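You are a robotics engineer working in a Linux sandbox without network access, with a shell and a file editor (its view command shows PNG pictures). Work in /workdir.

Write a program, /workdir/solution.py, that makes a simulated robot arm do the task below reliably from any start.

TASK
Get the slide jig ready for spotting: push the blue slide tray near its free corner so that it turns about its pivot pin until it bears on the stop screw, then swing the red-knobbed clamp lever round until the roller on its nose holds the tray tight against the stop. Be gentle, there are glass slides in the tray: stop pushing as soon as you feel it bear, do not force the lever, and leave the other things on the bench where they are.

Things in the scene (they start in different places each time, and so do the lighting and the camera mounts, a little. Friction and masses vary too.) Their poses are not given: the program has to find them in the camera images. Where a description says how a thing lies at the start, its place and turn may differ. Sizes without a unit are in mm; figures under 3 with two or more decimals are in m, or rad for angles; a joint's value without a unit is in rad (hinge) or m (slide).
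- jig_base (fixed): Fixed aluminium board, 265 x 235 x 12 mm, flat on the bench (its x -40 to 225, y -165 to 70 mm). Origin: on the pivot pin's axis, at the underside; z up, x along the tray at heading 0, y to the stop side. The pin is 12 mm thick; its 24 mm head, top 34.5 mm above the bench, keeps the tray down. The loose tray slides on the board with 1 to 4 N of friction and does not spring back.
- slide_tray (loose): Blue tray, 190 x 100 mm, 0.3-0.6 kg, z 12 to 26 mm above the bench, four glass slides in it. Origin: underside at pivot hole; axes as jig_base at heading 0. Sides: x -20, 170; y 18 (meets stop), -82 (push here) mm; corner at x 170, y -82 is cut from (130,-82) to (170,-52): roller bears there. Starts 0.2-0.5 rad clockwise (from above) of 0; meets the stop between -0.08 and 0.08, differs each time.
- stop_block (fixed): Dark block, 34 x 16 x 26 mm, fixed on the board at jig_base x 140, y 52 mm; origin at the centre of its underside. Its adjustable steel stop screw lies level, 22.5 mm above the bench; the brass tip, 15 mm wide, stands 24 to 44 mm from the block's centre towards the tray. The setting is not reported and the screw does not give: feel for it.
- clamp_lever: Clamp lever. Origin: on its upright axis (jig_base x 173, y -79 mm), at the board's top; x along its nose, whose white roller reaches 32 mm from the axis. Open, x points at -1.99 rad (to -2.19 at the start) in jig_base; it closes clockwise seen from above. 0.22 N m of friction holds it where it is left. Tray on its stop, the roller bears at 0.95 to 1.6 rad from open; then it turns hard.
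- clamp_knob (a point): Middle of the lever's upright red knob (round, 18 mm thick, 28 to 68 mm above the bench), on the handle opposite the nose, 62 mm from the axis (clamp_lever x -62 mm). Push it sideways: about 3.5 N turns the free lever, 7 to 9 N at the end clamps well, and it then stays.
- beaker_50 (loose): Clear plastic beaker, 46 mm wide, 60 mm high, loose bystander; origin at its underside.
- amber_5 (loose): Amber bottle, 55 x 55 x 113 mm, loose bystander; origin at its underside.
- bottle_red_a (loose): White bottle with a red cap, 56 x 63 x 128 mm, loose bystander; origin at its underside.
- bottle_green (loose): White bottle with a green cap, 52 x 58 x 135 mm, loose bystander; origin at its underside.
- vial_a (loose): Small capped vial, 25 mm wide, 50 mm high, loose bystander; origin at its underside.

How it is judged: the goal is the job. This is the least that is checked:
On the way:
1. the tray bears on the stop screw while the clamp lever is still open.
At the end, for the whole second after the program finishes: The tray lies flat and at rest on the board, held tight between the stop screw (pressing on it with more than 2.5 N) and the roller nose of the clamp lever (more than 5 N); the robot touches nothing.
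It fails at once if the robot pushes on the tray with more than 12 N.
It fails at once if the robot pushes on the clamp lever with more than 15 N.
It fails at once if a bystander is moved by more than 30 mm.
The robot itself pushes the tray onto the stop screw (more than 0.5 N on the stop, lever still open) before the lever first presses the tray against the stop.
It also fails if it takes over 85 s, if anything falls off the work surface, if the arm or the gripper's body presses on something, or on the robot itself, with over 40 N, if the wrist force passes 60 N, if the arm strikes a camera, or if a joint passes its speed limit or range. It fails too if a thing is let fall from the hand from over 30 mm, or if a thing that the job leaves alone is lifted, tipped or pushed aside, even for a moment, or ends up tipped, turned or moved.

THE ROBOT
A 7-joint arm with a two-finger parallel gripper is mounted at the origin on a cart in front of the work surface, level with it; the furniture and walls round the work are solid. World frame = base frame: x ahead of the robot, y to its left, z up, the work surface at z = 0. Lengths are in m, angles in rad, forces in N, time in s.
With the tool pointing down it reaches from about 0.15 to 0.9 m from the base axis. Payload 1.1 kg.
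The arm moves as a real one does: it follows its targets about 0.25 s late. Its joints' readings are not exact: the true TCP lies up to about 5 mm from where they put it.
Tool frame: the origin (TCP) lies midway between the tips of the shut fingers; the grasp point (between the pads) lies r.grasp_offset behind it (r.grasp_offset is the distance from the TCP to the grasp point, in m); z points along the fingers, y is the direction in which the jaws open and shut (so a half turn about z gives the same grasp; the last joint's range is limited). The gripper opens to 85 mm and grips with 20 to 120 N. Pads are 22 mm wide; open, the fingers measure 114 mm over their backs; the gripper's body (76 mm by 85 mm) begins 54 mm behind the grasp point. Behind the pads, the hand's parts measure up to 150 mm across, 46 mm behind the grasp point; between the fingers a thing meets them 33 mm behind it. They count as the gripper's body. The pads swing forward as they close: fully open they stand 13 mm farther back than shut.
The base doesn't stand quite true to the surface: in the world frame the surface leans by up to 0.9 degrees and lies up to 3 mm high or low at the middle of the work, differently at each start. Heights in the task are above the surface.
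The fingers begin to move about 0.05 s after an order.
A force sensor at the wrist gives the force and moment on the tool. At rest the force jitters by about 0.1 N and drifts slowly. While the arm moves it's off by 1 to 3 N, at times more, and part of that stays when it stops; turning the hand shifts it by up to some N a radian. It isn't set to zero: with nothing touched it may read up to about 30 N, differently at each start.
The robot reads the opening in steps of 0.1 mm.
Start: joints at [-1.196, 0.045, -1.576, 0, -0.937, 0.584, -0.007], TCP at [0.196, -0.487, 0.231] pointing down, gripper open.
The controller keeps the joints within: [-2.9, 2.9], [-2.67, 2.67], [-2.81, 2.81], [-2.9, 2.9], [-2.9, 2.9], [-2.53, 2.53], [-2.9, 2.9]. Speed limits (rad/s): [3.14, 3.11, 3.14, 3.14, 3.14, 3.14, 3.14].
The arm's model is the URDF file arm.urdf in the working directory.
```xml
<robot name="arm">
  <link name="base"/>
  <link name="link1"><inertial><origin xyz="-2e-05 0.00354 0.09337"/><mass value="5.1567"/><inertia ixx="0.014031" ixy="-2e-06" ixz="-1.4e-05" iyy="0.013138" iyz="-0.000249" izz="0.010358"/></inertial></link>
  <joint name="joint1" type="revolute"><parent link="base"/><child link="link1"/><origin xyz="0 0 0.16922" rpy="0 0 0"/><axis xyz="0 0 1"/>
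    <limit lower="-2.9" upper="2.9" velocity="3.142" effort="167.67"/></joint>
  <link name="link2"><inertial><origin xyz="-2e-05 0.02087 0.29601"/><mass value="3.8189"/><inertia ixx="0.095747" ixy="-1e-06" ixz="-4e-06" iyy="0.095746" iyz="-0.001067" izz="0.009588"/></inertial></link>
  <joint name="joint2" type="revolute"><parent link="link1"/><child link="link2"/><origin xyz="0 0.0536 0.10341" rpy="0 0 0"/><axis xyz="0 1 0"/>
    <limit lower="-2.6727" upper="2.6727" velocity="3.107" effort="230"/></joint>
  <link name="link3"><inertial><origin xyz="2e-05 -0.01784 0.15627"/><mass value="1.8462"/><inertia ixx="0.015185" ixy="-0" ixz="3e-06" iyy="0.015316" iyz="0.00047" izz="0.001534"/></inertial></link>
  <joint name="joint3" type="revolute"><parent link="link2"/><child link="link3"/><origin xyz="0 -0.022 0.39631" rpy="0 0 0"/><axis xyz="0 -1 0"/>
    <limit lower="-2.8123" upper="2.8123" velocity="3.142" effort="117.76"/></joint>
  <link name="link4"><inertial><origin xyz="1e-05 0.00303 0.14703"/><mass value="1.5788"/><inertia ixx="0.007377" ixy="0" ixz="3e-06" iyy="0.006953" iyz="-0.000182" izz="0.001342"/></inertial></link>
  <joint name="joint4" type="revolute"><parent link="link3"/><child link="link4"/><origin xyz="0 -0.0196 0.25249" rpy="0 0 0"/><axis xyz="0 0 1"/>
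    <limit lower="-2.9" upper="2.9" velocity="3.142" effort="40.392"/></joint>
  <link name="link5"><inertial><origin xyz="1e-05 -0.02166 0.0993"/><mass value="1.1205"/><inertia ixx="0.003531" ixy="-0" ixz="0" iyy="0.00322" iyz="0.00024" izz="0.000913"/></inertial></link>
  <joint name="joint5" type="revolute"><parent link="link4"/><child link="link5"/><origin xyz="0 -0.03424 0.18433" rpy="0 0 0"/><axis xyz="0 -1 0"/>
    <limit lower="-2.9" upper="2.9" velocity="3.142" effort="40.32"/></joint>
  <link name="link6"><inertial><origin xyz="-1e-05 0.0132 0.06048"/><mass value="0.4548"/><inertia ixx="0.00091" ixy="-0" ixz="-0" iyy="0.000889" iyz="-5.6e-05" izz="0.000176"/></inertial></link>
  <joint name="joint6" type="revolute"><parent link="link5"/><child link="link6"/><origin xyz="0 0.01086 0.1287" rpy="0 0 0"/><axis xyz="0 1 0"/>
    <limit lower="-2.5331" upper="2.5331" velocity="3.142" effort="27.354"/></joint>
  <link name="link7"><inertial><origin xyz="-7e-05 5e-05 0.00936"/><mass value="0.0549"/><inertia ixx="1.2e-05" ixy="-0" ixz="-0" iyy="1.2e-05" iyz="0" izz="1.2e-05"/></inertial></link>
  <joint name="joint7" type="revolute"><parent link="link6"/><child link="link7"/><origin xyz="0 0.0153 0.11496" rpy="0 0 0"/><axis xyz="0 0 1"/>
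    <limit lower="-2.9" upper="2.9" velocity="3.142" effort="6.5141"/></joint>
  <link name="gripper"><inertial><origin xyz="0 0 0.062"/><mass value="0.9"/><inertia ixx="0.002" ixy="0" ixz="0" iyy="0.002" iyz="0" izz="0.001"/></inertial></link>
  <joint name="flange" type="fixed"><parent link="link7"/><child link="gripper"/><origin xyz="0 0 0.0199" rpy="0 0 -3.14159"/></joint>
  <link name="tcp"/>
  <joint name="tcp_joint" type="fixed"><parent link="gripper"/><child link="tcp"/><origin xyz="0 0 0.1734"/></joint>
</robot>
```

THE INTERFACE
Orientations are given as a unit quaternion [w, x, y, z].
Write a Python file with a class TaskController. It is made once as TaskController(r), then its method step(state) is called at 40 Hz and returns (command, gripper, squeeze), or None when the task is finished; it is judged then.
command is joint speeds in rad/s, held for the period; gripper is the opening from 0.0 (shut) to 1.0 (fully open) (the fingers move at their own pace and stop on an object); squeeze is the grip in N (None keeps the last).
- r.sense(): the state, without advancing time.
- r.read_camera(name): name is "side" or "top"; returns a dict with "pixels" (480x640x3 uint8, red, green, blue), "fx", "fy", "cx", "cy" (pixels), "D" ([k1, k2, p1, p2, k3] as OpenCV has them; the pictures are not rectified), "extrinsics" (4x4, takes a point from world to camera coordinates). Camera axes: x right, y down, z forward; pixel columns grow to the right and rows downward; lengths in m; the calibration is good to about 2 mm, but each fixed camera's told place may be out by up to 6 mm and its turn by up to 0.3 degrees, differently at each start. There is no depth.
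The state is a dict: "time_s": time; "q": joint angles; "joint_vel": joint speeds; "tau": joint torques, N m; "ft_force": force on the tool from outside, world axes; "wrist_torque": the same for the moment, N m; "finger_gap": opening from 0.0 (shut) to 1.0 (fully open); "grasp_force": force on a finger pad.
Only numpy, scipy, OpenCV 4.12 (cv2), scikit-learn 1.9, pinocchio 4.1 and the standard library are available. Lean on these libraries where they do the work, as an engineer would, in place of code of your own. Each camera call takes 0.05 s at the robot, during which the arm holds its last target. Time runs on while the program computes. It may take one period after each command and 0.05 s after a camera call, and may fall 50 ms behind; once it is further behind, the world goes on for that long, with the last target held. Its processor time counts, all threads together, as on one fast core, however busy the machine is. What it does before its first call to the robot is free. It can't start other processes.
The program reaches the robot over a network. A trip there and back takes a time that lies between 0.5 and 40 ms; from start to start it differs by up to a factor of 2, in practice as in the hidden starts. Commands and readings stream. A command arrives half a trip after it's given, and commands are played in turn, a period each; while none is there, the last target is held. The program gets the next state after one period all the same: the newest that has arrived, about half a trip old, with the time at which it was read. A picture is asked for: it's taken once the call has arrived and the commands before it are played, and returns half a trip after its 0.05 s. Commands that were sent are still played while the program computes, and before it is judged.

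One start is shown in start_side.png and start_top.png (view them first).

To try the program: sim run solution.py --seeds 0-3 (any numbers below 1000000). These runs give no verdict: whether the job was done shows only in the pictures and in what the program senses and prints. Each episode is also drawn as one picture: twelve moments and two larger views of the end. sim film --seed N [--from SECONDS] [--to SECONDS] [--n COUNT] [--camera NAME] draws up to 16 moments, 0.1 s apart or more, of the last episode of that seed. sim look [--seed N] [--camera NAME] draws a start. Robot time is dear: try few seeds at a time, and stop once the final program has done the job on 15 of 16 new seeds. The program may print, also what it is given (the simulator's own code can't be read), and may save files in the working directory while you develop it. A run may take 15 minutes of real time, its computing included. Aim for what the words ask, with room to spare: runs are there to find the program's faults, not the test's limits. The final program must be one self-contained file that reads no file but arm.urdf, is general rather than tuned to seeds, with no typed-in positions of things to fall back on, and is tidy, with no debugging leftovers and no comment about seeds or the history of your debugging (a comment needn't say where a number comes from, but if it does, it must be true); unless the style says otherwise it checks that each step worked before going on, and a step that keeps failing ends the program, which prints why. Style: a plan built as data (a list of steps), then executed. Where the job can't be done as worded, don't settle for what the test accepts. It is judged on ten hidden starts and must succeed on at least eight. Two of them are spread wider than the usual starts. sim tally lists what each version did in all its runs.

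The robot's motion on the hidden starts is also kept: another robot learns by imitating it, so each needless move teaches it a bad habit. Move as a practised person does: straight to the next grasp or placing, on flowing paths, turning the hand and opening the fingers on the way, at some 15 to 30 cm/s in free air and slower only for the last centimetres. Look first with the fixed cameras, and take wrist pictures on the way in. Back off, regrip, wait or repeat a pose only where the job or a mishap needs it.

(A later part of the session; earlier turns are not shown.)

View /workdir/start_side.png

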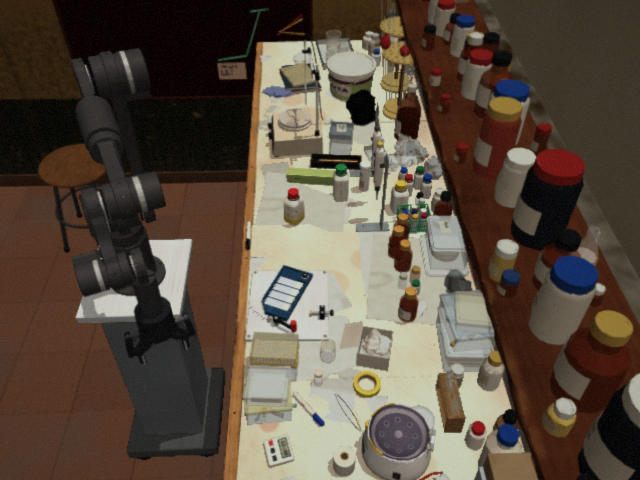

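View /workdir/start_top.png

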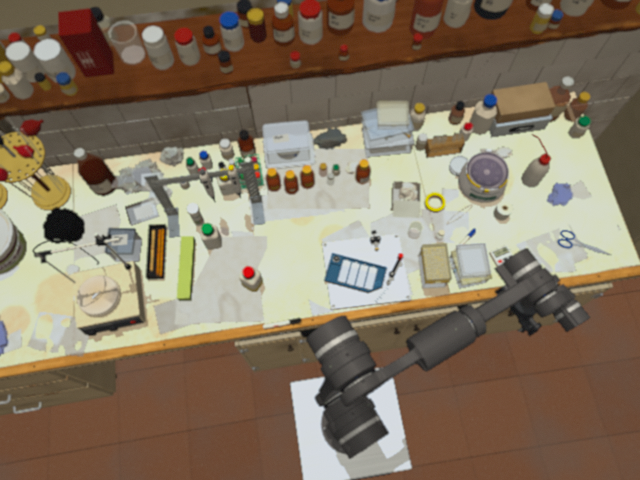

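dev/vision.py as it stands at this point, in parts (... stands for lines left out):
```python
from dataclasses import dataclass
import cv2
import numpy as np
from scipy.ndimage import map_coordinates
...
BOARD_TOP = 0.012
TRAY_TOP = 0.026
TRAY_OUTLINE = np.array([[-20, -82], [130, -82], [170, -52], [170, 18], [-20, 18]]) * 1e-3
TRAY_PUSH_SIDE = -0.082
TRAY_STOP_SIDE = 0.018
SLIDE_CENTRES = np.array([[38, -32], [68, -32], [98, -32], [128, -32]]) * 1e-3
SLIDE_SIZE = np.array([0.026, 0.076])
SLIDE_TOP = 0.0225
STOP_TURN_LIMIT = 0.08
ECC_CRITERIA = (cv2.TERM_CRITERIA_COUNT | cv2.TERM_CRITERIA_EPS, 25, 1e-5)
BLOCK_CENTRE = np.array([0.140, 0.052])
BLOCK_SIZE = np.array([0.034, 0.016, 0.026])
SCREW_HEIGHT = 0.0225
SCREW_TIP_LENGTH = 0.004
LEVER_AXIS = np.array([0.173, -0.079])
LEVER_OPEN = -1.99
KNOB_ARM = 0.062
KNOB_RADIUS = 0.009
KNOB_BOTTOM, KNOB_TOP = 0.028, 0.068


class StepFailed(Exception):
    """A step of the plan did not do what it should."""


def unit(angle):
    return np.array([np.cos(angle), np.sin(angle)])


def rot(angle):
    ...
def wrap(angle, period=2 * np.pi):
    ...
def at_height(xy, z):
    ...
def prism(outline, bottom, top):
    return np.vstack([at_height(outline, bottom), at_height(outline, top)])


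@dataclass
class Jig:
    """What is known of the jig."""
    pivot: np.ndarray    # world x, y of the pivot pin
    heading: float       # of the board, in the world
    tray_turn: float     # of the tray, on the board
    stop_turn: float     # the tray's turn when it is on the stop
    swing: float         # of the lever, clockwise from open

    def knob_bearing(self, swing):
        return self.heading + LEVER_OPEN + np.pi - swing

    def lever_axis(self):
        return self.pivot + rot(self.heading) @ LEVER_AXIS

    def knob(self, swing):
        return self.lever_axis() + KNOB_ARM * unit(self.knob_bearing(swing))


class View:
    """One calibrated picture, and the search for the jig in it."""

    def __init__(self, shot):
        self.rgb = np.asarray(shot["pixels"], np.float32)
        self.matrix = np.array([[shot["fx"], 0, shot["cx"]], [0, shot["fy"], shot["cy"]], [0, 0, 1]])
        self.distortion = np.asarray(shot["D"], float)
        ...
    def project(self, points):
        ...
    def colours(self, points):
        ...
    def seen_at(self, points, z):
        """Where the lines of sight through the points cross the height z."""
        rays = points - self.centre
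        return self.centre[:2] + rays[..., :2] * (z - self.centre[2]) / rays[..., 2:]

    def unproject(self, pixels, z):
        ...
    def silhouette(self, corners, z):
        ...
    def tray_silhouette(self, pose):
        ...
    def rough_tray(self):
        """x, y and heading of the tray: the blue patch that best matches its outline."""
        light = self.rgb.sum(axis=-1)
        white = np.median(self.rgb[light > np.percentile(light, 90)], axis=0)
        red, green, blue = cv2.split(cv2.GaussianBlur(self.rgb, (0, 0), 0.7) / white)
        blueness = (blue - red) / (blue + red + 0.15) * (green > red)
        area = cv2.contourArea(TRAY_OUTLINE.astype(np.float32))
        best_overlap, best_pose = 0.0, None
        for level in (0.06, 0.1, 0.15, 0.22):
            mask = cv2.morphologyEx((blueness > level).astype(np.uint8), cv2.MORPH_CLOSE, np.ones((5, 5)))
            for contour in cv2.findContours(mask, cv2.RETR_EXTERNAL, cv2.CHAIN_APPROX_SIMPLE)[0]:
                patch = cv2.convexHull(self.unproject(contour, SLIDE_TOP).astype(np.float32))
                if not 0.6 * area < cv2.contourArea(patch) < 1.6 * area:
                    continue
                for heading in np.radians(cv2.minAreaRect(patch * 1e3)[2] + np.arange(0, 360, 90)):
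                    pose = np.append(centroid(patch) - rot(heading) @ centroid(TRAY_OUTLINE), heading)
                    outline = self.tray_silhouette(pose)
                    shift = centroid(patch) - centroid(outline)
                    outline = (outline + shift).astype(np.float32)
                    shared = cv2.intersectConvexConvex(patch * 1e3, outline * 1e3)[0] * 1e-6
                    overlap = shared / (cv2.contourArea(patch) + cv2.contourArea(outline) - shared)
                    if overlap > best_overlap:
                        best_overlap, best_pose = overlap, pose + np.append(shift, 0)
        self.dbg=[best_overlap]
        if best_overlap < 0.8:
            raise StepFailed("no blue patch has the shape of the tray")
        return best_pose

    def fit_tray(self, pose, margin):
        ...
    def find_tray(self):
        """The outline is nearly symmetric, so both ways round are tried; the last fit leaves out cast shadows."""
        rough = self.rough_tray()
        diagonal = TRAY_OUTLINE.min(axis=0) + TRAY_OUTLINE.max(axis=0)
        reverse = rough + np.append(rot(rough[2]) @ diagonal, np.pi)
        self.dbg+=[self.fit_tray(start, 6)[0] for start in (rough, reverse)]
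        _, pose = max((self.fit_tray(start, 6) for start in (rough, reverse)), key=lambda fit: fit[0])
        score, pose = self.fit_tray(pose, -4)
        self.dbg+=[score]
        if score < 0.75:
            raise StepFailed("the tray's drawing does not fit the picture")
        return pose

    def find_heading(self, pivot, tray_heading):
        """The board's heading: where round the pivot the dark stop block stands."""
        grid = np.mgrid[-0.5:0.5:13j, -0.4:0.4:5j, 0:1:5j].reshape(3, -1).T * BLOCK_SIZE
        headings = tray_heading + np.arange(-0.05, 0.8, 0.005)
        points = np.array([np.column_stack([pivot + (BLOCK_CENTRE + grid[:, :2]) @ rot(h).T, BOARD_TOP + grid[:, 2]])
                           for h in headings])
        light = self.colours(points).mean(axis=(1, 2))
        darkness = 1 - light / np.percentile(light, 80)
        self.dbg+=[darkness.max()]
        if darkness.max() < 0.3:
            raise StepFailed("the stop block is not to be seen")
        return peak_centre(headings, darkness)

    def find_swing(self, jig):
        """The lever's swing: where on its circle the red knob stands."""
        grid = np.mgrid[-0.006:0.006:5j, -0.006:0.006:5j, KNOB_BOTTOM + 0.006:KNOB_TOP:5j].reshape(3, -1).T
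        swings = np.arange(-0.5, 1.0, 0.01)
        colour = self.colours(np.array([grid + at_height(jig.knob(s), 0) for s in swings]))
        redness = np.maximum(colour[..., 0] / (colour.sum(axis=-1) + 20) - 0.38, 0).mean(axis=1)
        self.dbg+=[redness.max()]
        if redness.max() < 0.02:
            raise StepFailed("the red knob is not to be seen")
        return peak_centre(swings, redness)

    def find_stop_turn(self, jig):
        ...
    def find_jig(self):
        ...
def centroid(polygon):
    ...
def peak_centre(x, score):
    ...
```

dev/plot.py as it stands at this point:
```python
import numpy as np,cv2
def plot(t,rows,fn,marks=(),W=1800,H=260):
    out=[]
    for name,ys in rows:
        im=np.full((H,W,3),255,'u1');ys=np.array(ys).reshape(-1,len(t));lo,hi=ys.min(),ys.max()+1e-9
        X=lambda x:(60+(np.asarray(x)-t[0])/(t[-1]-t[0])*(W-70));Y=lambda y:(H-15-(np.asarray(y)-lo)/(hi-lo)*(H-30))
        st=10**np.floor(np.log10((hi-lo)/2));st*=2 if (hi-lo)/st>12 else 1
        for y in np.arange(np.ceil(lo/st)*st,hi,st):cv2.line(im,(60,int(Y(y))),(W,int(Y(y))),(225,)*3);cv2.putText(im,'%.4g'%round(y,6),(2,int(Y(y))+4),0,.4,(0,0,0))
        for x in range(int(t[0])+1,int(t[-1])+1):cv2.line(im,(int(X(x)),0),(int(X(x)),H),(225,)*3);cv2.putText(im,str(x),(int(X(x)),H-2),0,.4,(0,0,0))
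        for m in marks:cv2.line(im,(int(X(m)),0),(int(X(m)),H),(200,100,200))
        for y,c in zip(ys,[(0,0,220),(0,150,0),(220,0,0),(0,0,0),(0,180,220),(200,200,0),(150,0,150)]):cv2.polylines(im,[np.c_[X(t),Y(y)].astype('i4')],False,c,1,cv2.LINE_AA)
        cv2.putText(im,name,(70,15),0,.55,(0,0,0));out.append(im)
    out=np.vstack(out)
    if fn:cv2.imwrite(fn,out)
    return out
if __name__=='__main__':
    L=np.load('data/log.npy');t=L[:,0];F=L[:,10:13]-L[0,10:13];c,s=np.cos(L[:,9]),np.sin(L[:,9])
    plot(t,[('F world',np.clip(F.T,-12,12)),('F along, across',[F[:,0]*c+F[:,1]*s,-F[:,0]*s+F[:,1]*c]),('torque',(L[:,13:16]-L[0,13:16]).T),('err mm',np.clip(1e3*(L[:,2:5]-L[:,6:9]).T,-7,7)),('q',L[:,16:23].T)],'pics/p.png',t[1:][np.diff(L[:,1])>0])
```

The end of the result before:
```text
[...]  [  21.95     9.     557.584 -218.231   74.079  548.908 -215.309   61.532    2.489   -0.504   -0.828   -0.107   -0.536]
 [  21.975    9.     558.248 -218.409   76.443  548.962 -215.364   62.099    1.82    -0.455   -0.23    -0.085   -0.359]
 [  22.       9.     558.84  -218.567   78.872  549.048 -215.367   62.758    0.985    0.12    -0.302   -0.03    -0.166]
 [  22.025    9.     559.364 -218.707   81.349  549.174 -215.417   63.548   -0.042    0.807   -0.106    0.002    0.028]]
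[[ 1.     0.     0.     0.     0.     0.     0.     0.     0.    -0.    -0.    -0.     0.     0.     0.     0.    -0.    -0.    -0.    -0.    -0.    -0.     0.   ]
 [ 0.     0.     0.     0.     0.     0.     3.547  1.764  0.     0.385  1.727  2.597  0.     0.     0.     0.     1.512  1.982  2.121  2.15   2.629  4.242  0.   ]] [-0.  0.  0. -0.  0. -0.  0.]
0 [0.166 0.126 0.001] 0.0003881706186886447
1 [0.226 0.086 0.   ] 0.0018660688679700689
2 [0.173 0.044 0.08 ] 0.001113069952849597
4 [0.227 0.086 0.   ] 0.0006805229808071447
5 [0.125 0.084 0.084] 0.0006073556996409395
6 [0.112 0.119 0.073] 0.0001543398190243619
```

```bash
cd /workdir; cat > solution.py <<'E'
"""Turn the slide tray onto its stop screw, then clamp it with the lever.

The fixed cameras give the jig's layout. The back of the shut fingers does both pushes, and each
contact corrects the jig's place. The job is the list PLAN at the end of the file.

A hand pose is [x, y, z, yaw]: the fingers point down and yaw is the heading of the jaw axis.
"""
from collections import deque
from dataclasses import dataclass
from typing import Callable, NamedTuple

import cv2
import numpy as np
import pinocchio as pin
from scipy.interpolate import BSpline
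from scipy.ndimage import map_coordinates

# The jig, in the frames of its parts (m, rad); heights are above the bench.
BOARD_TOP = 0.012
TRAY_TOP = 0.026
TRAY_OUTLINE = np.array([[-20, -82], [130, -82], [170, -52], [170, 18], [-20, 18]]) * 1e-3
TRAY_PUSH_SIDE, TRAY_STOP_SIDE = -0.082, 0.018
SLIDE_CENTRES = np.array([[38, -32], [68, -32], [98, -32], [128, -32]]) * 1e-3
SLIDE_SIZE = np.array([0.026, 0.076])
SLIDE_TOP = 0.0225
BLOCK_CENTRE = np.array([0.140, 0.052])
BLOCK_SIZE = np.array([0.034, 0.016, 0.026])
BRASS_HEIGHT = 0.026            # of the part of the screw's tip that shows from above
BRASS_LENGTH = 0.004
LEVER_AXIS = np.array([0.173, -0.079])
LEVER_OPEN = -1.99
ROLLER_ARM, ROLLER_RADIUS = 0.024, 0.008
KNOB_ARM, KNOB_RADIUS = 0.062, 0.009
KNOB_BOTTOM, KNOB_TOP = 0.028, 0.068

# The robot.
PERIOD = 0.025
JOINT_SPEED = 2.0
FINGER_HALF_WIDTH = 0.011
FINGER_THICKNESS = 0.008
SENSOR_TO_CONTACT = 0.185       # from the wrist sensor down to where the fingers push
SQUEEZE = 40.0

# Where the fingers go (m).
PUSH_ALONG = 0.110              # along the tray's side, at the end of the push
PUSH_SLIP = 0.025               # outwards along that side, per radian; slipping inwards would wedge the tray
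PUSH_HEIGHT = 0.005             # above the board
KNOB_HEIGHT = 0.042             # above the board
CLEAR_HEIGHT = 0.10             # above the board
STAND_OFF = 0.020

# How far things may lie from where they are expected (m).
PLACE_SIGMA = 0.0055
CONTACT_SIGMA = 0.0015
HEIGHT_MARGIN = 0.007

# Speeds (m/s) and their changes.
FREE_SPEED = 0.28
TRAY_SPEED, KNOB_SPEED, SWING_SPEED = 0.04, 0.04, 0.07
BOARD_CREEP, TRAY_CREEP, SWING_CREEP = 0.007, 0.006, 0.010
ACCELERATION = 0.7              # m/s^2
SLOWING_RATE = 4.0              # 1/s, on nearing an expected contact
YAW_RADIUS = 0.13               # m of path that a radian of yaw counts for
RADIAL_GIVE = 0.0006            # m/s per N along the lever's handle

# Forces (N).
BOARD_TOUCH = 5.0
TRAY_TOUCH, TRAY_BEARS, TRAY_LIMIT = 0.4, 1.8, 8.0
KNOB_TOUCH, CLAMP_LEAST, CLAMP_FORCE, LEVER_LIMIT = 1.5, 6.8, 7.8, 12.5
COLLISION = 18.0

UP = np.array([0.0, 0.0, 1.0, 0.0])


class StepFailed(Exception):
    """A step of the plan did not do what it should."""


# ---------------------------------------------------------------- geometry

def unit(angle):
    return np.array([np.cos(angle), np.sin(angle)])


def bearing(vector):
    return np.arctan2(vector[1], vector[0])


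def rot(angle):
    return np.column_stack([unit(angle), unit(angle + np.pi / 2)])


def wrap(angle, period=2 * np.pi):
    return (angle + period / 2) % period - period / 2


def level(xy):
    """A level shift, as a change of hand pose."""
    return np.append(xy, [0.0, 0.0])


def at_height(xy, z):
    return np.concatenate([xy, np.full(xy.shape[:-1] + (1,), z)], axis=-1)


def centroid(polygon):
    moments = cv2.moments(np.float32(polygon))
    return np.array([moments["m10"], moments["m01"]]) / moments["m00"]


def peak_centre(x, score):
    return np.average(x, weights=np.maximum(score - 0.7 * score.max(), 0))


def nearing_speed(distance, creep, cruise):
    """The speed at a distance from where a contact first becomes likely."""
    return np.clip(creep + SLOWING_RATE * distance, creep, cruise)


@dataclass
class Jig:
    """The jig's place, and the state in which the cameras saw it."""
    pivot: np.ndarray           # world x, y of the pivot pin
    heading: float              # of the board, in the world
    tray_turn: float            # of the tray, on the board
    stop_turn: float = 0.0      # the tray's turn when it is on the stop
    swing: float = 0.0          # of the lever, clockwise from open

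    def tray_normal(self, turn):
        """The heading of a square push on the tray's side."""
        return self.heading + turn + np.pi / 2

    def tray_pusher(self, turn):
        """Where the fingers stand when they have pushed the tray to a turn."""
        along = PUSH_ALONG - PUSH_SLIP * (self.stop_turn - turn)
        return self.pivot + rot(self.heading + turn) @ [along, TRAY_PUSH_SIDE - FINGER_THICKNESS]

    def turn_at(self, pose):
        """The tray's turn if it touches the fingers at this hand pose."""
        arm = pose[:2] - self.pivot
        side = np.arcsin((FINGER_THICKNESS - TRAY_PUSH_SIDE) / np.linalg.norm(arm))
        turn = wrap(bearing(arm) + side - self.heading)
        skew = wrap(pose[3] - self.tray_normal(turn), np.pi)
        return turn + FINGER_HALF_WIDTH * abs(skew) / PUSH_ALONG

    def lever_axis(self):
        return self.pivot + rot(self.heading) @ LEVER_AXIS

    def knob_tangent(self, swing):
        """The heading in which the knob moves as the lever closes."""
        return self.heading + LEVER_OPEN + np.pi / 2 - swing

    def knob(self, swing):
        return self.lever_axis() + KNOB_ARM * unit(self.knob_tangent(swing) + np.pi / 2)

    def knob_pusher(self, swing):
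        return self.knob(swing) - (KNOB_RADIUS + FINGER_THICKNESS) * unit(self.knob_tangent(swing))

    def swing_at(self, pose):
        """The lever's swing if its knob touches the fingers at this hand pose."""
        axis = self.lever_axis()
        return wrap(bearing(self.knob_pusher(0.0) - axis) - bearing(pose[:2] - axis))

    def clamp_swing(self):
        """The swing at which the roller meets the cut corner of the tray on its stop."""
        start, end = TRAY_OUTLINE[1:3] @ rot(self.stop_turn).T
        inwards = bearing(end - start) + np.pi / 2
        gap = (start - LEVER_AXIS) @ unit(inwards) - ROLLER_RADIUS
        return min(wrap(LEVER_OPEN - inwards) - np.arccos(min(gap / ROLLER_ARM, 1.0)), 1.6)


# ---------------------------------------------------------------- seeing

class View:
    """One calibrated picture, and the search for the jig in it."""

    def __init__(self, shot):
        self.rgb = np.asarray(shot["pixels"], np.float32)
        self.matrix = np.array([[shot["fx"], 0, shot["cx"]], [0, shot["fy"], shot["cy"]], [0, 0, 1]])
        self.distortion = np.asarray(shot["D"], float)
        self.extrinsics = np.asarray(shot["extrinsics"], float)
        self.centre = np.linalg.inv(self.extrinsics)[:3, 3]

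    def project(self, points):
        pixels, _ = cv2.projectPoints(points.reshape(-1, 1, 3), cv2.Rodrigues(self.extrinsics[:3, :3])[0],
                                      self.extrinsics[:3, 3], self.matrix, self.distortion)
        return pixels.reshape(points.shape[:-1] + (2,))

    def colours(self, points):
        pixels = self.project(points)
        where = [pixels[..., 1], pixels[..., 0]]
        return np.stack([map_coordinates(plane, where, order=1, mode="nearest") for plane in cv2.split(self.rgb)], -1)

    def seen_at(self, points, z):
        """Where the lines of sight through the points cross the height z."""
        rays = points - self.centre
        return self.centre[:2] + rays[..., :2] * (z - self.centre[2]) / rays[..., 2:]

    def unproject(self, pixels, z):
        flat = cv2.undistortPoints(np.float64(pixels).reshape(-1, 1, 2), self.matrix, self.distortion)
        return self.seen_at(self.centre + at_height(flat[:, 0], 1.0) @ self.extrinsics[:3, :3], z)

    def weight(self, xy):
        """How well this camera places a point on the bench: less well along its line of sight."""
        ray = at_height(xy, SLIDE_TOP) - self.centre
        return np.eye(2) - np.outer(ray[:2], ray[:2]) / (ray @ ray)

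    def tray_silhouette(self, tray):
        """The outline of a tray at [x, y, heading] as this camera sees it, drawn at the slides' height."""
        outline = tray[:2] + TRAY_OUTLINE @ rot(tray[2]).T
        flat = self.seen_at(np.vstack([at_height(outline, BOARD_TOP), at_height(outline, TRAY_TOP)]), SLIDE_TOP)
        return cv2.convexHull(np.float32(flat))[:, 0]

    def blue_patches(self):
        """The convex outlines, in the world, of the blue patches of about the tray's size."""
        sample = self.rgb[::4, ::4].reshape(-1, 3)
        light = sample.sum(axis=1)
        white = np.median(sample[light >= np.percentile(light, 90)], axis=0) + 1
        red, green, blue = cv2.split(cv2.GaussianBlur(self.rgb, (0, 0), 0.7) / white)
        blueness = (blue - red) / (blue + red + 0.15) * (green > red)
        area = cv2.contourArea(np.float32(TRAY_OUTLINE))
        for threshold in (0.03, 0.06, 0.1, 0.15, 0.22):
            mask = cv2.morphologyEx(np.uint8(blueness > threshold), cv2.MORPH_CLOSE, np.ones((5, 5)))
            for contour in cv2.findContours(mask, cv2.RETR_EXTERNAL, cv2.CHAIN_APPROX_NONE)[0]:
                if len(contour) > 50:
                    patch = cv2.convexHull(np.float32(self.unproject(contour, SLIDE_TOP)))
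                    if 0.6 * area < cv2.contourArea(patch) < 1.6 * area:
                        yield patch

    def rough_tray(self):
        """The tray's [x, y, heading], from the blue patch that best matches its outline."""
        best_overlap, best_tray = 0.0, None
        for patch in self.blue_patches():
            for heading in np.radians(cv2.minAreaRect(1e3 * patch)[2] + np.arange(0, 360, 90)):
                tray = np.append(centroid(patch) - rot(heading) @ centroid(TRAY_OUTLINE), heading)
                tray[:2] += centroid(patch) - centroid(self.tray_silhouette(tray))
                outline = self.tray_silhouette(tray)
                shared = 1e-6 * cv2.intersectConvexConvex(1e3 * patch, 1e3 * outline)[0]
                overlap = shared / (cv2.contourArea(patch) + cv2.contourArea(outline) - shared)
                if overlap > best_overlap:
                    best_overlap, best_tray = overlap, tray
        if best_overlap < 0.8:
            raise StepFailed("no blue patch has the shape of the tray")
        return best_tray

    def fit_tray(self, tray, margin):
        """Align a drawing of the tray and its slides with the picture, out to a margin (mm) round the tray.

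        Both are plan views of 1 mm to the pixel. Returns their correlation and the refined tray.
        """
        corner = TRAY_OUTLINE.min(axis=0) - 0.03
        width, height = np.round(1e3 * np.ptp(TRAY_OUTLINE, axis=0)).astype(int) + 60
        frame = np.float32([[0, 0], [width, 0], [width, height], [0, height]])
        seen = self.project(at_height(tray[:2] + (corner + 1e-3 * frame) @ rot(tray[2]).T, SLIDE_TOP))
        to_plan = cv2.getPerspectiveTransform(np.float32(seen), frame)
        plan = cv2.warpPerspective(self.rgb[..., 0], to_plan, (width, height))

        outline = (self.tray_silhouette(tray) - tray[:2]) @ rot(tray[2]) - corner
        body = cv2.fillConvexPoly(np.zeros((height, width), np.uint8), np.int32(np.round(1e3 * outline)), 1)
        drawing = np.float32(1 - body)
        grid = corner + 1e-3 * np.stack(np.meshgrid(np.arange(width), np.arange(height)), axis=-1)
        for centre in SLIDE_CENTRES:
            drawing += np.clip(1e3 * (SLIDE_SIZE / 2 - np.abs(grid - centre)) + 0.5, 0, 1).prod(axis=-1)

        brush = np.ones((2 * abs(margin) + 1,) * 2)
        mask = cv2.dilate(body, brush) if margin > 0 else cv2.erode(body, brush)
        try:
            score, warp = cv2.findTransformECC(
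                plan, cv2.GaussianBlur(drawing, (0, 0), 2), np.eye(2, 3, dtype=np.float32), cv2.MOTION_EUCLIDEAN,
                (cv2.TERM_CRITERIA_COUNT | cv2.TERM_CRITERIA_EPS, 25, 1e-5), mask, 1)
        except cv2.error:
            return 0.0, tray
        heading = tray[2] - bearing(warp[:, 0])
        origin = tray[:2] + rot(tray[2]) @ corner - rot(heading) @ (corner + 1e-3 * warp[:, 2])
        return score, np.append(origin, heading)

    def find_tray(self):
        """The outline is nearly symmetric, so both ways round are tried; the last fit leaves out cast shadows."""
        rough = self.rough_tray()
        reverse = rough + np.append(rot(rough[2]) @ (TRAY_OUTLINE.min(axis=0) + TRAY_OUTLINE.max(axis=0)), np.pi)
        _, tray = max((self.fit_tray(start, 6) for start in (rough, reverse)), key=lambda fit: fit[0])
        score, tray = self.fit_tray(tray, -4)
        if score < 0.75:
            raise StepFailed("the drawing of the tray does not fit the picture")
        return tray

    def find_heading(self, tray):
        """The board's heading: where round the pivot the dark stop block stands."""
        block = np.mgrid[-0.5:0.5:9j, -0.4:0.4:5j, 0:1:4j].reshape(3, -1).T * BLOCK_SIZE
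        headings = tray[2] + np.arange(-0.25, 0.8, 0.0075)
        points = [np.column_stack([tray[:2] + (BLOCK_CENTRE + block[:, :2]) @ rot(heading).T, BOARD_TOP + block[:, 2]])
                  for heading in headings]
        light = self.colours(np.array(points)).max(axis=2).mean(axis=1)
        darkness = 1 - light / np.percentile(light, 80)
        if darkness.max() < 0.25:
            raise StepFailed("the stop block is not to be seen")
        near = np.abs(headings - headings[darkness.argmax()]) < 0.07
        return peak_centre(headings[near], darkness[near])

    def find_stop_turn(self, jig):
        """The tray's turn on the stop: where in front of the block the brass tip stands."""
        ys = BLOCK_CENTRE[1] - np.arange(0.014, 0.052, 0.0005)
        strip = np.stack(np.meshgrid(BLOCK_CENTRE[0] + np.linspace(-0.006, 0.006, 7), ys), axis=-1)
        colour = self.colours(at_height(jig.pivot + strip @ rot(jig.heading).T, BRASS_HEIGHT)).mean(axis=1)
        tint = np.median(colour[:, 0] / (colour[:, 2] + 1))
        brass = (colour[:, 0] - tint * colour[:, 2]) / colour.max()
        if brass.max() < 0.06:
            raise StepFailed("the stop screw's tip is not to be seen")
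        return (peak_centre(ys, brass) - BRASS_LENGTH / 2 - TRAY_STOP_SIDE) / BLOCK_CENTRE[0]

    def find_swing(self, jig):
        """The lever's swing: where on its circle the red knob stands."""
        knob = np.mgrid[-0.006:0.006:4j, -0.006:0.006:4j, KNOB_BOTTOM + 0.006:KNOB_TOP:4j].reshape(3, -1).T
        swings = np.arange(-0.5, 2.2, 0.015)
        colour = self.colours(np.array([knob + at_height(jig.knob(swing), 0.0) for swing in swings]))
        redness = np.maximum(colour[..., 0] / (colour.sum(axis=-1) + 20) - 0.38, 0).mean(axis=1)
        if redness.max() < 0.025:
            raise StepFailed("the red knob is not to be seen")
        return peak_centre(swings, redness)

    def find_jig(self):
        tray = self.find_tray()
        heading = self.find_heading(tray)
        jig = Jig(tray[:2], heading, tray[2] - heading)
        jig.stop_turn, jig.swing = self.find_stop_turn(jig), self.find_swing(jig)
        return jig


# ---------------------------------------------------------------- moving and feeling

class Hand:
    """The hand's target, its measured pose and what its wrist feels. Generators yield once a period."""

    def __init__(self, model, state):
        self.model, self.data, self.tcp = model, model.createData(), model.getFrameId("tcp")
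        self.joints = np.array(state["q"], float)
        self.target = self.pose_of(self.joints)
        self.speed = 0.0
        self.readings = deque(maxlen=14)
        self.sense(state)
        self.tare()

    def frame(self, joints):
        pin.framesForwardKinematics(self.model, self.data, np.asarray(joints, float))
        return self.data.oMf[self.tcp]

    def pose_of(self, joints):
        frame = self.frame(joints)
        return np.append(frame.translation, bearing(frame.rotation[:, 1]))

    def sense(self, state):
        self.pose = self.pose_of(state["q"])
        self.readings.append(np.concatenate([state["ft_force"], state["wrist_torque"]]))

    def tare(self):
        self.zero = np.median(self.readings, axis=0)

    def wrench(self):
        return np.median(list(self.readings)[-3:], axis=0) - self.zero

    def push(self):
        """The level force that the fingers exert, from the moment: motion disturbs it less than the force."""
        moment = self.wrench()[3:]
        return np.array([moment[1], -moment[0]]) / SENSOR_TO_CONTACT

    def command(self):
        """The joint speeds that bring the joint targets to the hand's target in one period."""
        jaws, fingers = np.append(unit(self.target[3]), 0.0), np.array([0.0, 0.0, -1.0])
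        rotation = np.column_stack([np.cross(jaws, fingers), jaws, fingers])
        joints = self.joints.copy()
        for _ in range(3):
            frame = self.frame(joints)
            error = np.append(self.target[:3] - frame.translation, pin.log3(rotation @ frame.rotation.T))
            jacobian = pin.computeFrameJacobian(self.model, self.data, joints, self.tcp, pin.LOCAL_WORLD_ALIGNED)
            joints += jacobian.T @ np.linalg.solve(jacobian @ jacobian.T + 1e-4 * np.eye(6), error)
            joints = np.clip(joints, self.model.lowerPositionLimit + 0.05, self.model.upperPositionLimit - 0.05)
        speeds = (joints - self.joints) / PERIOD
        speeds /= max(1.0, np.abs(speeds).max() / JOINT_SPEED)
        self.joints += speeds * PERIOD
        return speeds

    def middle_yaw(self, xy):
        """Roughly the yaw at which the last joint is in mid-range when the hand is over xy."""
        return self.target[3] + self.joints[-1] + wrap(bearing(xy) - bearing(self.target))

    def stride(self, speed):
        """The distance to go in this period, gathering speed gradually."""
        self.speed = min(speed, self.speed + ACCELERATION * PERIOD)
        return self.speed * PERIOD

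    def orbit(self, centre, angle):
        """Turn the target about an upright axis."""
        self.target[:2] = centre + rot(angle) @ (self.target[:2] - centre)
        self.target[3] += angle

    def glide(self, corners, end_speed=0.0):
        """Move through free air to the last of these poses, rounding off the others."""
        corners = np.array([self.target, *corners])
        degree = min(2, len(corners) - 1)
        knots = np.pad(np.linspace(0, 1, len(corners) - degree + 1), degree, mode="edge")
        path = BSpline(knots, corners, degree)(np.linspace(0, 1, 200))
        moves = np.diff(path, axis=0) * [1, 1, 1, YAW_RADIUS]
        lengths = np.linalg.norm(moves, axis=1) + 1e-9
        along = np.append(0.0, np.cumsum(lengths))
        curvature = np.linalg.norm(np.diff(moves / lengths[:, None], axis=0), axis=1) / lengths[1:]
        squared = np.concatenate([[np.inf], ACCELERATION / (curvature + 1e-9), [end_speed ** 2]])
        braking = 2 * ACCELERATION * along
        squared = np.minimum.accumulate((squared + braking)[::-1])[::-1] - braking
        speeds = np.sqrt(np.clip(squared, 0.01 ** 2, FREE_SPEED ** 2))
        done = 0.0
        while done < along[-1]:
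            if np.linalg.norm(self.wrench()[:3]) > COLLISION:
                raise StepFailed("the hand met something on its way")
            done += self.stride(np.interp(done, along, speeds))
            self.target = np.array([np.interp(done, along, column) for column in path.T])
            yield
        self.speed = end_speed

    def settle(self):
        """Let the arm catch up with its target."""
        for _ in range(round(1.5 / PERIOD)):
            if np.linalg.norm((self.target - self.pose)[:3]) < 0.004:
                return
            yield
        raise StepFailed("the arm does not reach its target")


# ---------------------------------------------------------------- the job

class Job:
    """The actions of the plan. Each yields once a period, and raises StepFailed if its check fails."""

    def __init__(self, robot, hand):
        self.robot, self.hand = robot, hand
        self.home = hand.target.copy()
        self.sightings = {}                         # the jig as each camera saw it
        self.jig = None                             # the jig as the arm meets it
        self.offset = np.zeros(2)                   # from the former to the latter
        self.offset_covariance = PLACE_SIGMA ** 2 * np.eye(2)
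        self.board = BOARD_TOP
        self.way_back = np.zeros(2)                 # the direction that frees the fingers from what they push
        self.clamped_swing = None

    def margin(self, normal):
        """How much sooner than expected a contact along this normal may come."""
        return 2 * np.sqrt(normal @ self.offset_covariance @ normal + CONTACT_SIGMA ** 2)

    def correct_place(self, normal, lateness):
        """A Kalman update of the jig's place, from a contact that came this much later than expected."""
        spread = self.offset_covariance @ normal
        gain = spread / (normal @ spread + CONTACT_SIGMA ** 2)
        self.offset_covariance -= np.outer(gain, spread)
        self.offset += gain * lateness
        self.jig.pivot += gain * lateness

    def look(self):
        self.sightings, weights, complaints = {}, [], []
        for camera in ("top", "side"):
            view = View(self.robot.read_camera(camera))
            try:
                self.sightings[camera] = view.find_jig()
                weights.append(view.weight(self.sightings[camera].pivot))
            except StepFailed as failure:
                complaints.append(f"{camera} camera: {failure}")
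        jigs = list(self.sightings.values())
        if not jigs:
            raise StepFailed("; ".join(complaints))
        if np.linalg.norm(jigs[0].lever_axis() - jigs[-1].lever_axis()) > 0.05:
            raise StepFailed("the cameras disagree on where the jig is")
        pivot = np.linalg.solve(sum(weights), sum(weight @ jig.pivot for weight, jig in zip(weights, jigs)))
        self.jig = Jig(pivot + self.offset, bearing(sum(unit(jig.heading) for jig in jigs)),
                       *np.mean([[jig.tray_turn, jig.stop_turn, jig.swing] for jig in jigs], axis=0))
        yield

    def reach_tray(self):
        """Fly over the things on the bench and come down a little short of the tray's side."""
        hand, jig = self.hand, self.jig
        turn = jig.tray_turn - STAND_OFF / PUSH_ALONG
        xy, yaw = jig.tray_pusher(turn), jig.tray_normal(turn)
        # Either finger can push: take the one that leaves the last joint most room over both pushes.
        mean_yaw = (yaw + jig.knob_tangent(jig.swing) + np.pi) / 2
        yaw += np.pi * np.round((hand.middle_yaw(xy) - mean_yaw) / np.pi)
        above = np.array([*xy, self.home[2], yaw])
        goal = np.array([*xy, self.board + HEIGHT_MARGIN + 0.015, yaw])
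        self.way_back = np.zeros(2)
        yield from hand.glide([(hand.target + 2 * above) / 3, above, goal], nearing_speed(0.015, BOARD_CREEP, FREE_SPEED))

    def feel_board(self):
        """Touch the board: the tray's side is too low to be met without knowing the true height."""
        hand = self.hand
        hand.tare()
        while hand.wrench()[2] < BOARD_TOUCH or hand.pose[2] > TRAY_TOP + 2 * HEIGHT_MARGIN:
            if hand.pose[2] < BOARD_TOP - 2 * HEIGHT_MARGIN:
                raise StepFailed("there is no board under the fingers")
            hand.target[2] -= hand.stride(nearing_speed(hand.target[2] - self.board - HEIGHT_MARGIN,
                                                        BOARD_CREEP, FREE_SPEED))
            hand.tare()
            yield
        if hand.pose[2] > BOARD_TOP + 1.6 * HEIGHT_MARGIN:
            self.offset -= STAND_OFF / 2 * unit(self.jig.tray_normal(self.jig.tray_turn))
            raise StepFailed("the fingers came down on something higher than the board")
        self.board = hand.pose[2]
        for height in np.linspace(0.001, PUSH_HEIGHT, 3):
            hand.target[2] = self.board + height
            yield

    def push_tray(self):
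        """Turn the tray until the force rises above its sliding friction."""
        hand, jig = self.hand, self.jig
        stop_normal = unit(jig.tray_normal(jig.stop_turn))
        sliding = []
        while True:
            arm = hand.pose[:2] - jig.pivot
            self.way_back = unit(bearing(arm) - np.pi / 2)
            turn = jig.turn_at(hand.pose)
            push = hand.push() if hand.pose[2] > self.board + 0.001 or sliding else np.zeros(2)
            force = -push @ self.way_back
            if not sliding and force > TRAY_TOUCH:
                self.correct_place(unit(jig.tray_normal(turn)), (turn - jig.tray_turn) * PUSH_ALONG)
            if sliding or force > TRAY_TOUCH:
                sliding.append(force)
            if len(sliding) > 8 and force > np.median(sliding) + TRAY_BEARS:
                break
            if np.linalg.norm(push) > TRAY_LIMIT:
                raise StepFailed("the tray does not turn freely")
            if turn > jig.stop_turn + 0.2:
                raise StepFailed("the stop screw was not felt")
            to_go = (jig.stop_turn - jig.turn_at(hand.target)) * PUSH_ALONG - self.margin(stop_normal)
            angle = hand.stride(nearing_speed(to_go, TRAY_CREEP, TRAY_SPEED)) / np.linalg.norm(arm)
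            hand.orbit(jig.pivot, angle)
            hand.target[:2] += PUSH_SLIP * angle * unit(jig.heading + turn)
            yield
        if turn < jig.stop_turn - 0.1:
            raise StepFailed("the tray stuck short of the stop screw")
        self.correct_place(stop_normal, (turn - jig.stop_turn) * PUSH_ALONG)

    def reach_knob(self):
        """Leave the tray's side, rise over the tray and curve in behind the knob."""
        hand, jig = self.hand, self.jig
        tangent = jig.knob_tangent(jig.swing)
        xy = jig.knob_pusher(jig.swing) - STAND_OFF * unit(tangent)
        mean_yaw = jig.knob_tangent((jig.swing + jig.clamp_swing()) / 2)
        yaw = hand.target[3] + wrap(mean_yaw - hand.target[3], np.pi) + tangent - mean_yaw
        goal = np.array([*xy, self.board + KNOB_HEIGHT, yaw])
        free = hand.target + level(0.013 * self.way_back)
        raised = free + max(goal[2] - free[2], 0.0) * UP
        self.way_back = -unit(tangent)
        yield from hand.glide([free, raised, goal + level(0.015 * self.way_back), goal], KNOB_SPEED)

    def meet_knob(self):
        hand, jig = self.hand, self.jig
        forwards = unit(jig.knob_tangent(jig.swing))
        hand.tare()
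        while True:
            lateness = (hand.pose[:2] - jig.knob_pusher(jig.swing)) @ forwards
            if hand.push() @ forwards > KNOB_TOUCH:
                break
            if lateness > STAND_OFF:
                raise StepFailed("the knob was not felt")
            to_clamp = (jig.clamp_swing() - jig.swing_at(hand.target)) * KNOB_ARM - STAND_OFF
            hand.target[:2] += hand.stride(nearing_speed(to_clamp, SWING_CREEP, KNOB_SPEED)) * forwards
            if lateness < -self.margin(forwards):
                hand.tare()
            yield
        self.correct_place(forwards, lateness)

    def swing_lever(self):
        """Take the knob round, giving way along the handle, and ease up to the clamping force."""
        hand, jig = self.hand, self.jig
        while True:
            swing = jig.swing_at(hand.pose)
            forwards, outwards = rot(jig.knob_tangent(swing)).T
            self.way_back = -forwards
            push = hand.push()
            force = push @ forwards
            if force > CLAMP_FORCE:
                break
            if np.linalg.norm(push) > LEVER_LIMIT:
                raise StepFailed("the fingers are wedged against the lever")
            if swing > jig.clamp_swing() + 0.6:
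                raise StepFailed("the lever never turned hard")
            aim = jig.swing_at(hand.target)
            speed = nearing_speed((jig.clamp_swing() - 0.1 - aim) * KNOB_ARM, SWING_CREEP, SWING_SPEED)
            if speed == SWING_CREEP or force > CLAMP_LEAST:
                speed = SWING_CREEP * np.clip((CLAMP_FORCE - force) / 3.5, 0.2, 1.0)
            hand.orbit(jig.lever_axis(), -hand.stride(speed) / KNOB_ARM)
            hand.target[:2] -= RADIAL_GIVE * PERIOD * (push @ outwards) * outwards
            hand.target[3] += 2.0 * PERIOD * wrap(jig.knob_tangent(aim) - hand.target[3], np.pi)
            yield
        if swing < jig.clamp_swing() - 0.3:
            raise StepFailed("the lever turned hard before its roller reached the tray")
        self.clamped_swing = swing

    def withdraw(self):
        """Back off from what the fingers touch, and rise clear of the jig."""
        free = self.hand.target + level(0.02 * self.way_back)
        self.way_back = np.zeros(2)
        yield from self.hand.glide([free, free + max(self.board + CLEAR_HEIGHT - free[2], 0.01) * UP])

    def let_go(self):
        """Withdraw; the drop in force shows, free of the sensor's drift, how hard the lever was closed."""
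        forwards, held = -self.way_back, self.hand.push()
        yield from self.withdraw()
        yield from self.hand.settle()
        force = (held - self.hand.push()) @ forwards
        if force < CLAMP_LEAST:
            raise StepFailed(f"the lever was closed with only {force:.1f} N")

    def inspect(self):
        """Check that the lever has stayed shut, with the first camera from which the arm does not hide it."""
        for camera in sorted(self.sightings):
            try:
                swing = View(self.robot.read_camera(camera)).find_swing(self.sightings[camera])
            except StepFailed:
                continue
            if swing < self.clamped_swing - 0.3:
                raise StepFailed("the lever has not stayed shut")
            break
        else:
            print("The knob is hidden: the clamp was checked by touch only.")
        yield

    def stand_back(self):
        """After a mishap: take the arm out of the cameras' view."""
        if np.linalg.norm((self.hand.target - self.home)[:3]) > 0.01:
            self.hand.tare()
            yield from self.withdraw()
            raised = self.hand.target + (self.home[2] - self.hand.target[2]) * UP
            yield from self.hand.glide([raised, (2 * raised + self.home) / 3, self.home])
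            yield from self.hand.settle()
            self.hand.tare()


class Step(NamedTuple):
    name: str
    action: Callable
    resume_at: str              # where the plan is taken up again if this step fails


PLAN = [
    Step("find the jig", Job.look, "reach the tray"),
    Step("reach the tray", Job.reach_tray, "reach the tray"),
    Step("feel for the board", Job.feel_board, "reach the tray"),
    Step("push the tray onto the stop", Job.push_tray, "reach the tray"),
    Step("reach the knob", Job.reach_knob, "reach the knob"),
    Step("meet the knob", Job.meet_knob, "reach the knob"),
    Step("swing the lever shut", Job.swing_lever, "reach the knob"),
    Step("let go", Job.let_go, "reach the knob"),
    Step("inspect the clamp", Job.inspect, "reach the knob"),
]
MAX_FAILURES = 3


def execute(plan, job):
    """Run the steps in turn. After a failure, stand back, look again and resume; give up if they keep coming."""
    names = [step.name for step in plan]
    pending, failures = deque(plan), 0
    while pending:
        step = pending.popleft()
        try:
            yield from step.action(job)
        except StepFailed as failure:
            failures += 1
            print(f"Could not {step.name}: {failure}.")
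            if failures < MAX_FAILURES:
                pending = deque([Step("stand back", Job.stand_back, step.resume_at),
                                 Step("find the jig", Job.look, step.resume_at),
                                 *plan[names.index(step.resume_at):]])
            else:
                pending = deque([Step("withdraw", Job.withdraw, step.resume_at)] if failures == MAX_FAILURES else [])
    print("The tray is clamped against its stop." if failures < MAX_FAILURES else "Giving up.")


class TaskController:
    def __init__(self, r):
        cv2.setNumThreads(1)
        self.hand = Hand(pin.buildModelFromUrdf("arm.urdf"), r.sense())
        self.job = Job(r, self.hand)
        self.run = execute(PLAN, self.job)

    def step(self, state):
        self.hand.sense(state)
        try:
            next(self.run)
        except StopIteration:
            return None
        return self.hand.command(), 0.0, SQUEEZE
E
cat > dev/log_tail.py <<'E'


# ---- logging wrapper
import pickle
_PH=[0];_EV=[];_SH=[]
def _w(i,a):
    def g(job):
        _PH[0]=i
        yield from a(job)
    return g
PLAN[:]=[s._replace(action=_w(i,s.action)) for i,s in enumerate(PLAN)]
_cp=Job.correct_place
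def _c(s,n,l): _EV.append((len(_L),l));_cp(s,n,l)
Job.correct_place=_c
_vi=View.__init__
def _v(s,shot): _SH.append(shot);_vi(s,shot)
View.__init__=_v
_fs=View.find_swing;_SW=[]
def _f(s,j): w=_fs(s,j);_SW.append(w);return w
View.find_swing=_f
_L=[];_T=TaskController
class TaskController(_T):
    def __init__(s,r):
        for x in(_L,_EV,_SH,_SW):x.clear()
        super().__init__(r)
    def step(s,st):
        o=super().step(st);h=s.hand
        _L.append(np.r_[st['time_s'],_PH[0],h.target,h.pose,st['ft_force'],st['wrist_torque'],st['q'],h.zero,s.job.way_back])
        if o is None or len(_L)%40==0:
            k=int(_SH[0]['extrinsics'][0][3]*1e7)%100000
            pickle.dump(dict(L=np.array(_L),ev=_EV,jig=vars(s.job.jig),cs=s.job.jig.clamp_swing(),fs=s.job.clamped_swing,sw=_SW,board=s.job.board,off=s.job.offset,shots=_SH if o is None else None),open(f'data/r{k}.pkl','wb'))
            if len(_L)==40:print('logid',k)
        return o
E
cat > dev/go.sh <<'E'
cat solution.py dev/log_tail.py $2 > dev/logged.py
sim run dev/logged.py --seeds $1 > dev/out.txt; cat dev/out.txt >> dev/all.txt
awk '/^seed [0-9]+:/{s=$2;sub(":","",s)} /logid/{system("mv data/r"$2".pkl data/run"s".pkl")}' dev/out.txt
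grep -v -e logid -e printed dev/out.txt | sed 's/(forces.*limit)//'
python dev/ana.py $1
E
cat > dev/ana.py <<'E'
import sys,pickle,numpy as np,cv2;sys.path.insert(0,'dev')
from plot import plot
np.set_printoptions(precision=1,suppress=True,linewidth=220)
a=sys.argv[1];S=range(int(a.split('-')[0]),int(a.split('-')[-1])+1) if ',' not in a else map(int,a.split(','));ims=[]
for s in S:
    d=pickle.load(open(f'data/run{s}.pkl','rb'));L=d['L'];t=L[:,0];ph=L[:,1];W=L[:,10:16]-L[:,23:29]
    P=np.c_[W[:,4],-W[:,3]]/.185;f=-L[:,29:31];al=(P*f).sum(1);ac=P[:,1]*f[:,0]-P[:,0]*f[:,1]
    Fn=np.linalg.norm(W[:,:3],axis=1);j=d['jig'];mx=lambda y,p:y[np.isin(ph,p)].max() if np.isin(ph,p).any() else 0
    k=np.isin(ph,[3,4])&(np.arange(len(t))>=d['ev'][0][0]-3) if d['ev'] else ph>=0
    E=L[:,10:16]-np.median(L[-5:,10:16],0);fe=f[ph==6][-1] if (ph==6).any() else np.zeros(2)
    print(s,'T%.1f hd%.2f turn%.2f stop%.3f board%.1f'%(t[-1],j['heading'],j['tray_turn'],j['stop_turn'],d['board']*1e3),'late',np.array([e[1]*1e3 for e in d['ev']]),'off',d['off']*1e3,
      'cs%.2f fs%.2f seen%.2f'%(d['cs'],d['fs'] or 0,d['sw'][-1]),'| Fb%.0f Ftray%.1f Flev%.1f clampM%.1f clampF%.1f q7 %.1f..%.1f'%(mx(W[:,2],[2,3]),Fn[k].max(),mx(Fn,[5,6,7]),mx(np.c_[E[:,4],-E[:,3]]@fe/.185,[6,7]),mx(-E[:,:2]@fe,[7]),L[:,22].min(),L[:,22].max()))
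    v=np.r_[0,np.linalg.norm(np.diff(L[:,6:9],axis=0),axis=1)/.025]
    ims.append(plot(t,[(f'{s} along(r) across(g) Fz(b) |F|(k) speed/3cm(y)',np.clip([al,ac,W[:,2],Fn,v/.03],-6,14))],None,t[1:][np.diff(ph)!=0],H=330))
cv2.imwrite('pics/p.png',np.vstack(ims[:4]))
E
bash dev/go.sh 0-2
```

View /workdir/pics/p.png

```text
seed 0: ran (13.75 s, 0.16 s of it while the program computed)
  peaks : {'wrist_N': 11.42, 'joint_speed': 0.55}
    The tray is clamped against its stop.
seed 1: ran (14.21 s, 0.17 s of it while the program computed)
  peaks : {'wrist_N': 12.49, 'joint_speed': 0.49}
    The tray is clamped against its stop.
seed 2: ran (14.56 s, 0.17 s of it while the program computed)
  peaks : {'wrist_N': 9.27, 'joint_speed': 0.53}
    The tray is clamped against its stop.
seed 0 drawn, picture: /workdir/pics/film_20_0.png
seed 1 drawn, picture: /workdir/pics/film_20_1.png
seed 2 drawn, picture: /workdir/pics/film_20_2.png
3 run
0 T12.4 hd-1.77 turn-0.29 stop-0.048 board15.1 late [ 0.  -2.3 -3. ] off [-1.   0.4] cs1.02 fs1.01 seen1.07 | Fb11 Ftray7.4 Flev10.3 clampM9.4 clampF9.3 q7 -0.0..2.3
1 T12.9 hd-1.41 turn-0.37 stop0.034 board13.1 late [ 0.9 -4.5 -0.7] off [-1.4 -5.4] cs1.35 fs1.24 seen1.33 | Fb12 Ftray5.7 Flev9.8 clampM8.3 clampF8.8 q7 -0.0..2.0
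2 T13.2 hd-1.74 turn-0.47 stop0.021 board12.9 late [-2.  -6.3 -2. ] off [-6.8 -3.3] cs1.29 fs1.22 seen1.30 | Fb9 Ftray6.3 Flev9.6 clampM9.3 clampF9.1 q7 -2.5..-0.0
```

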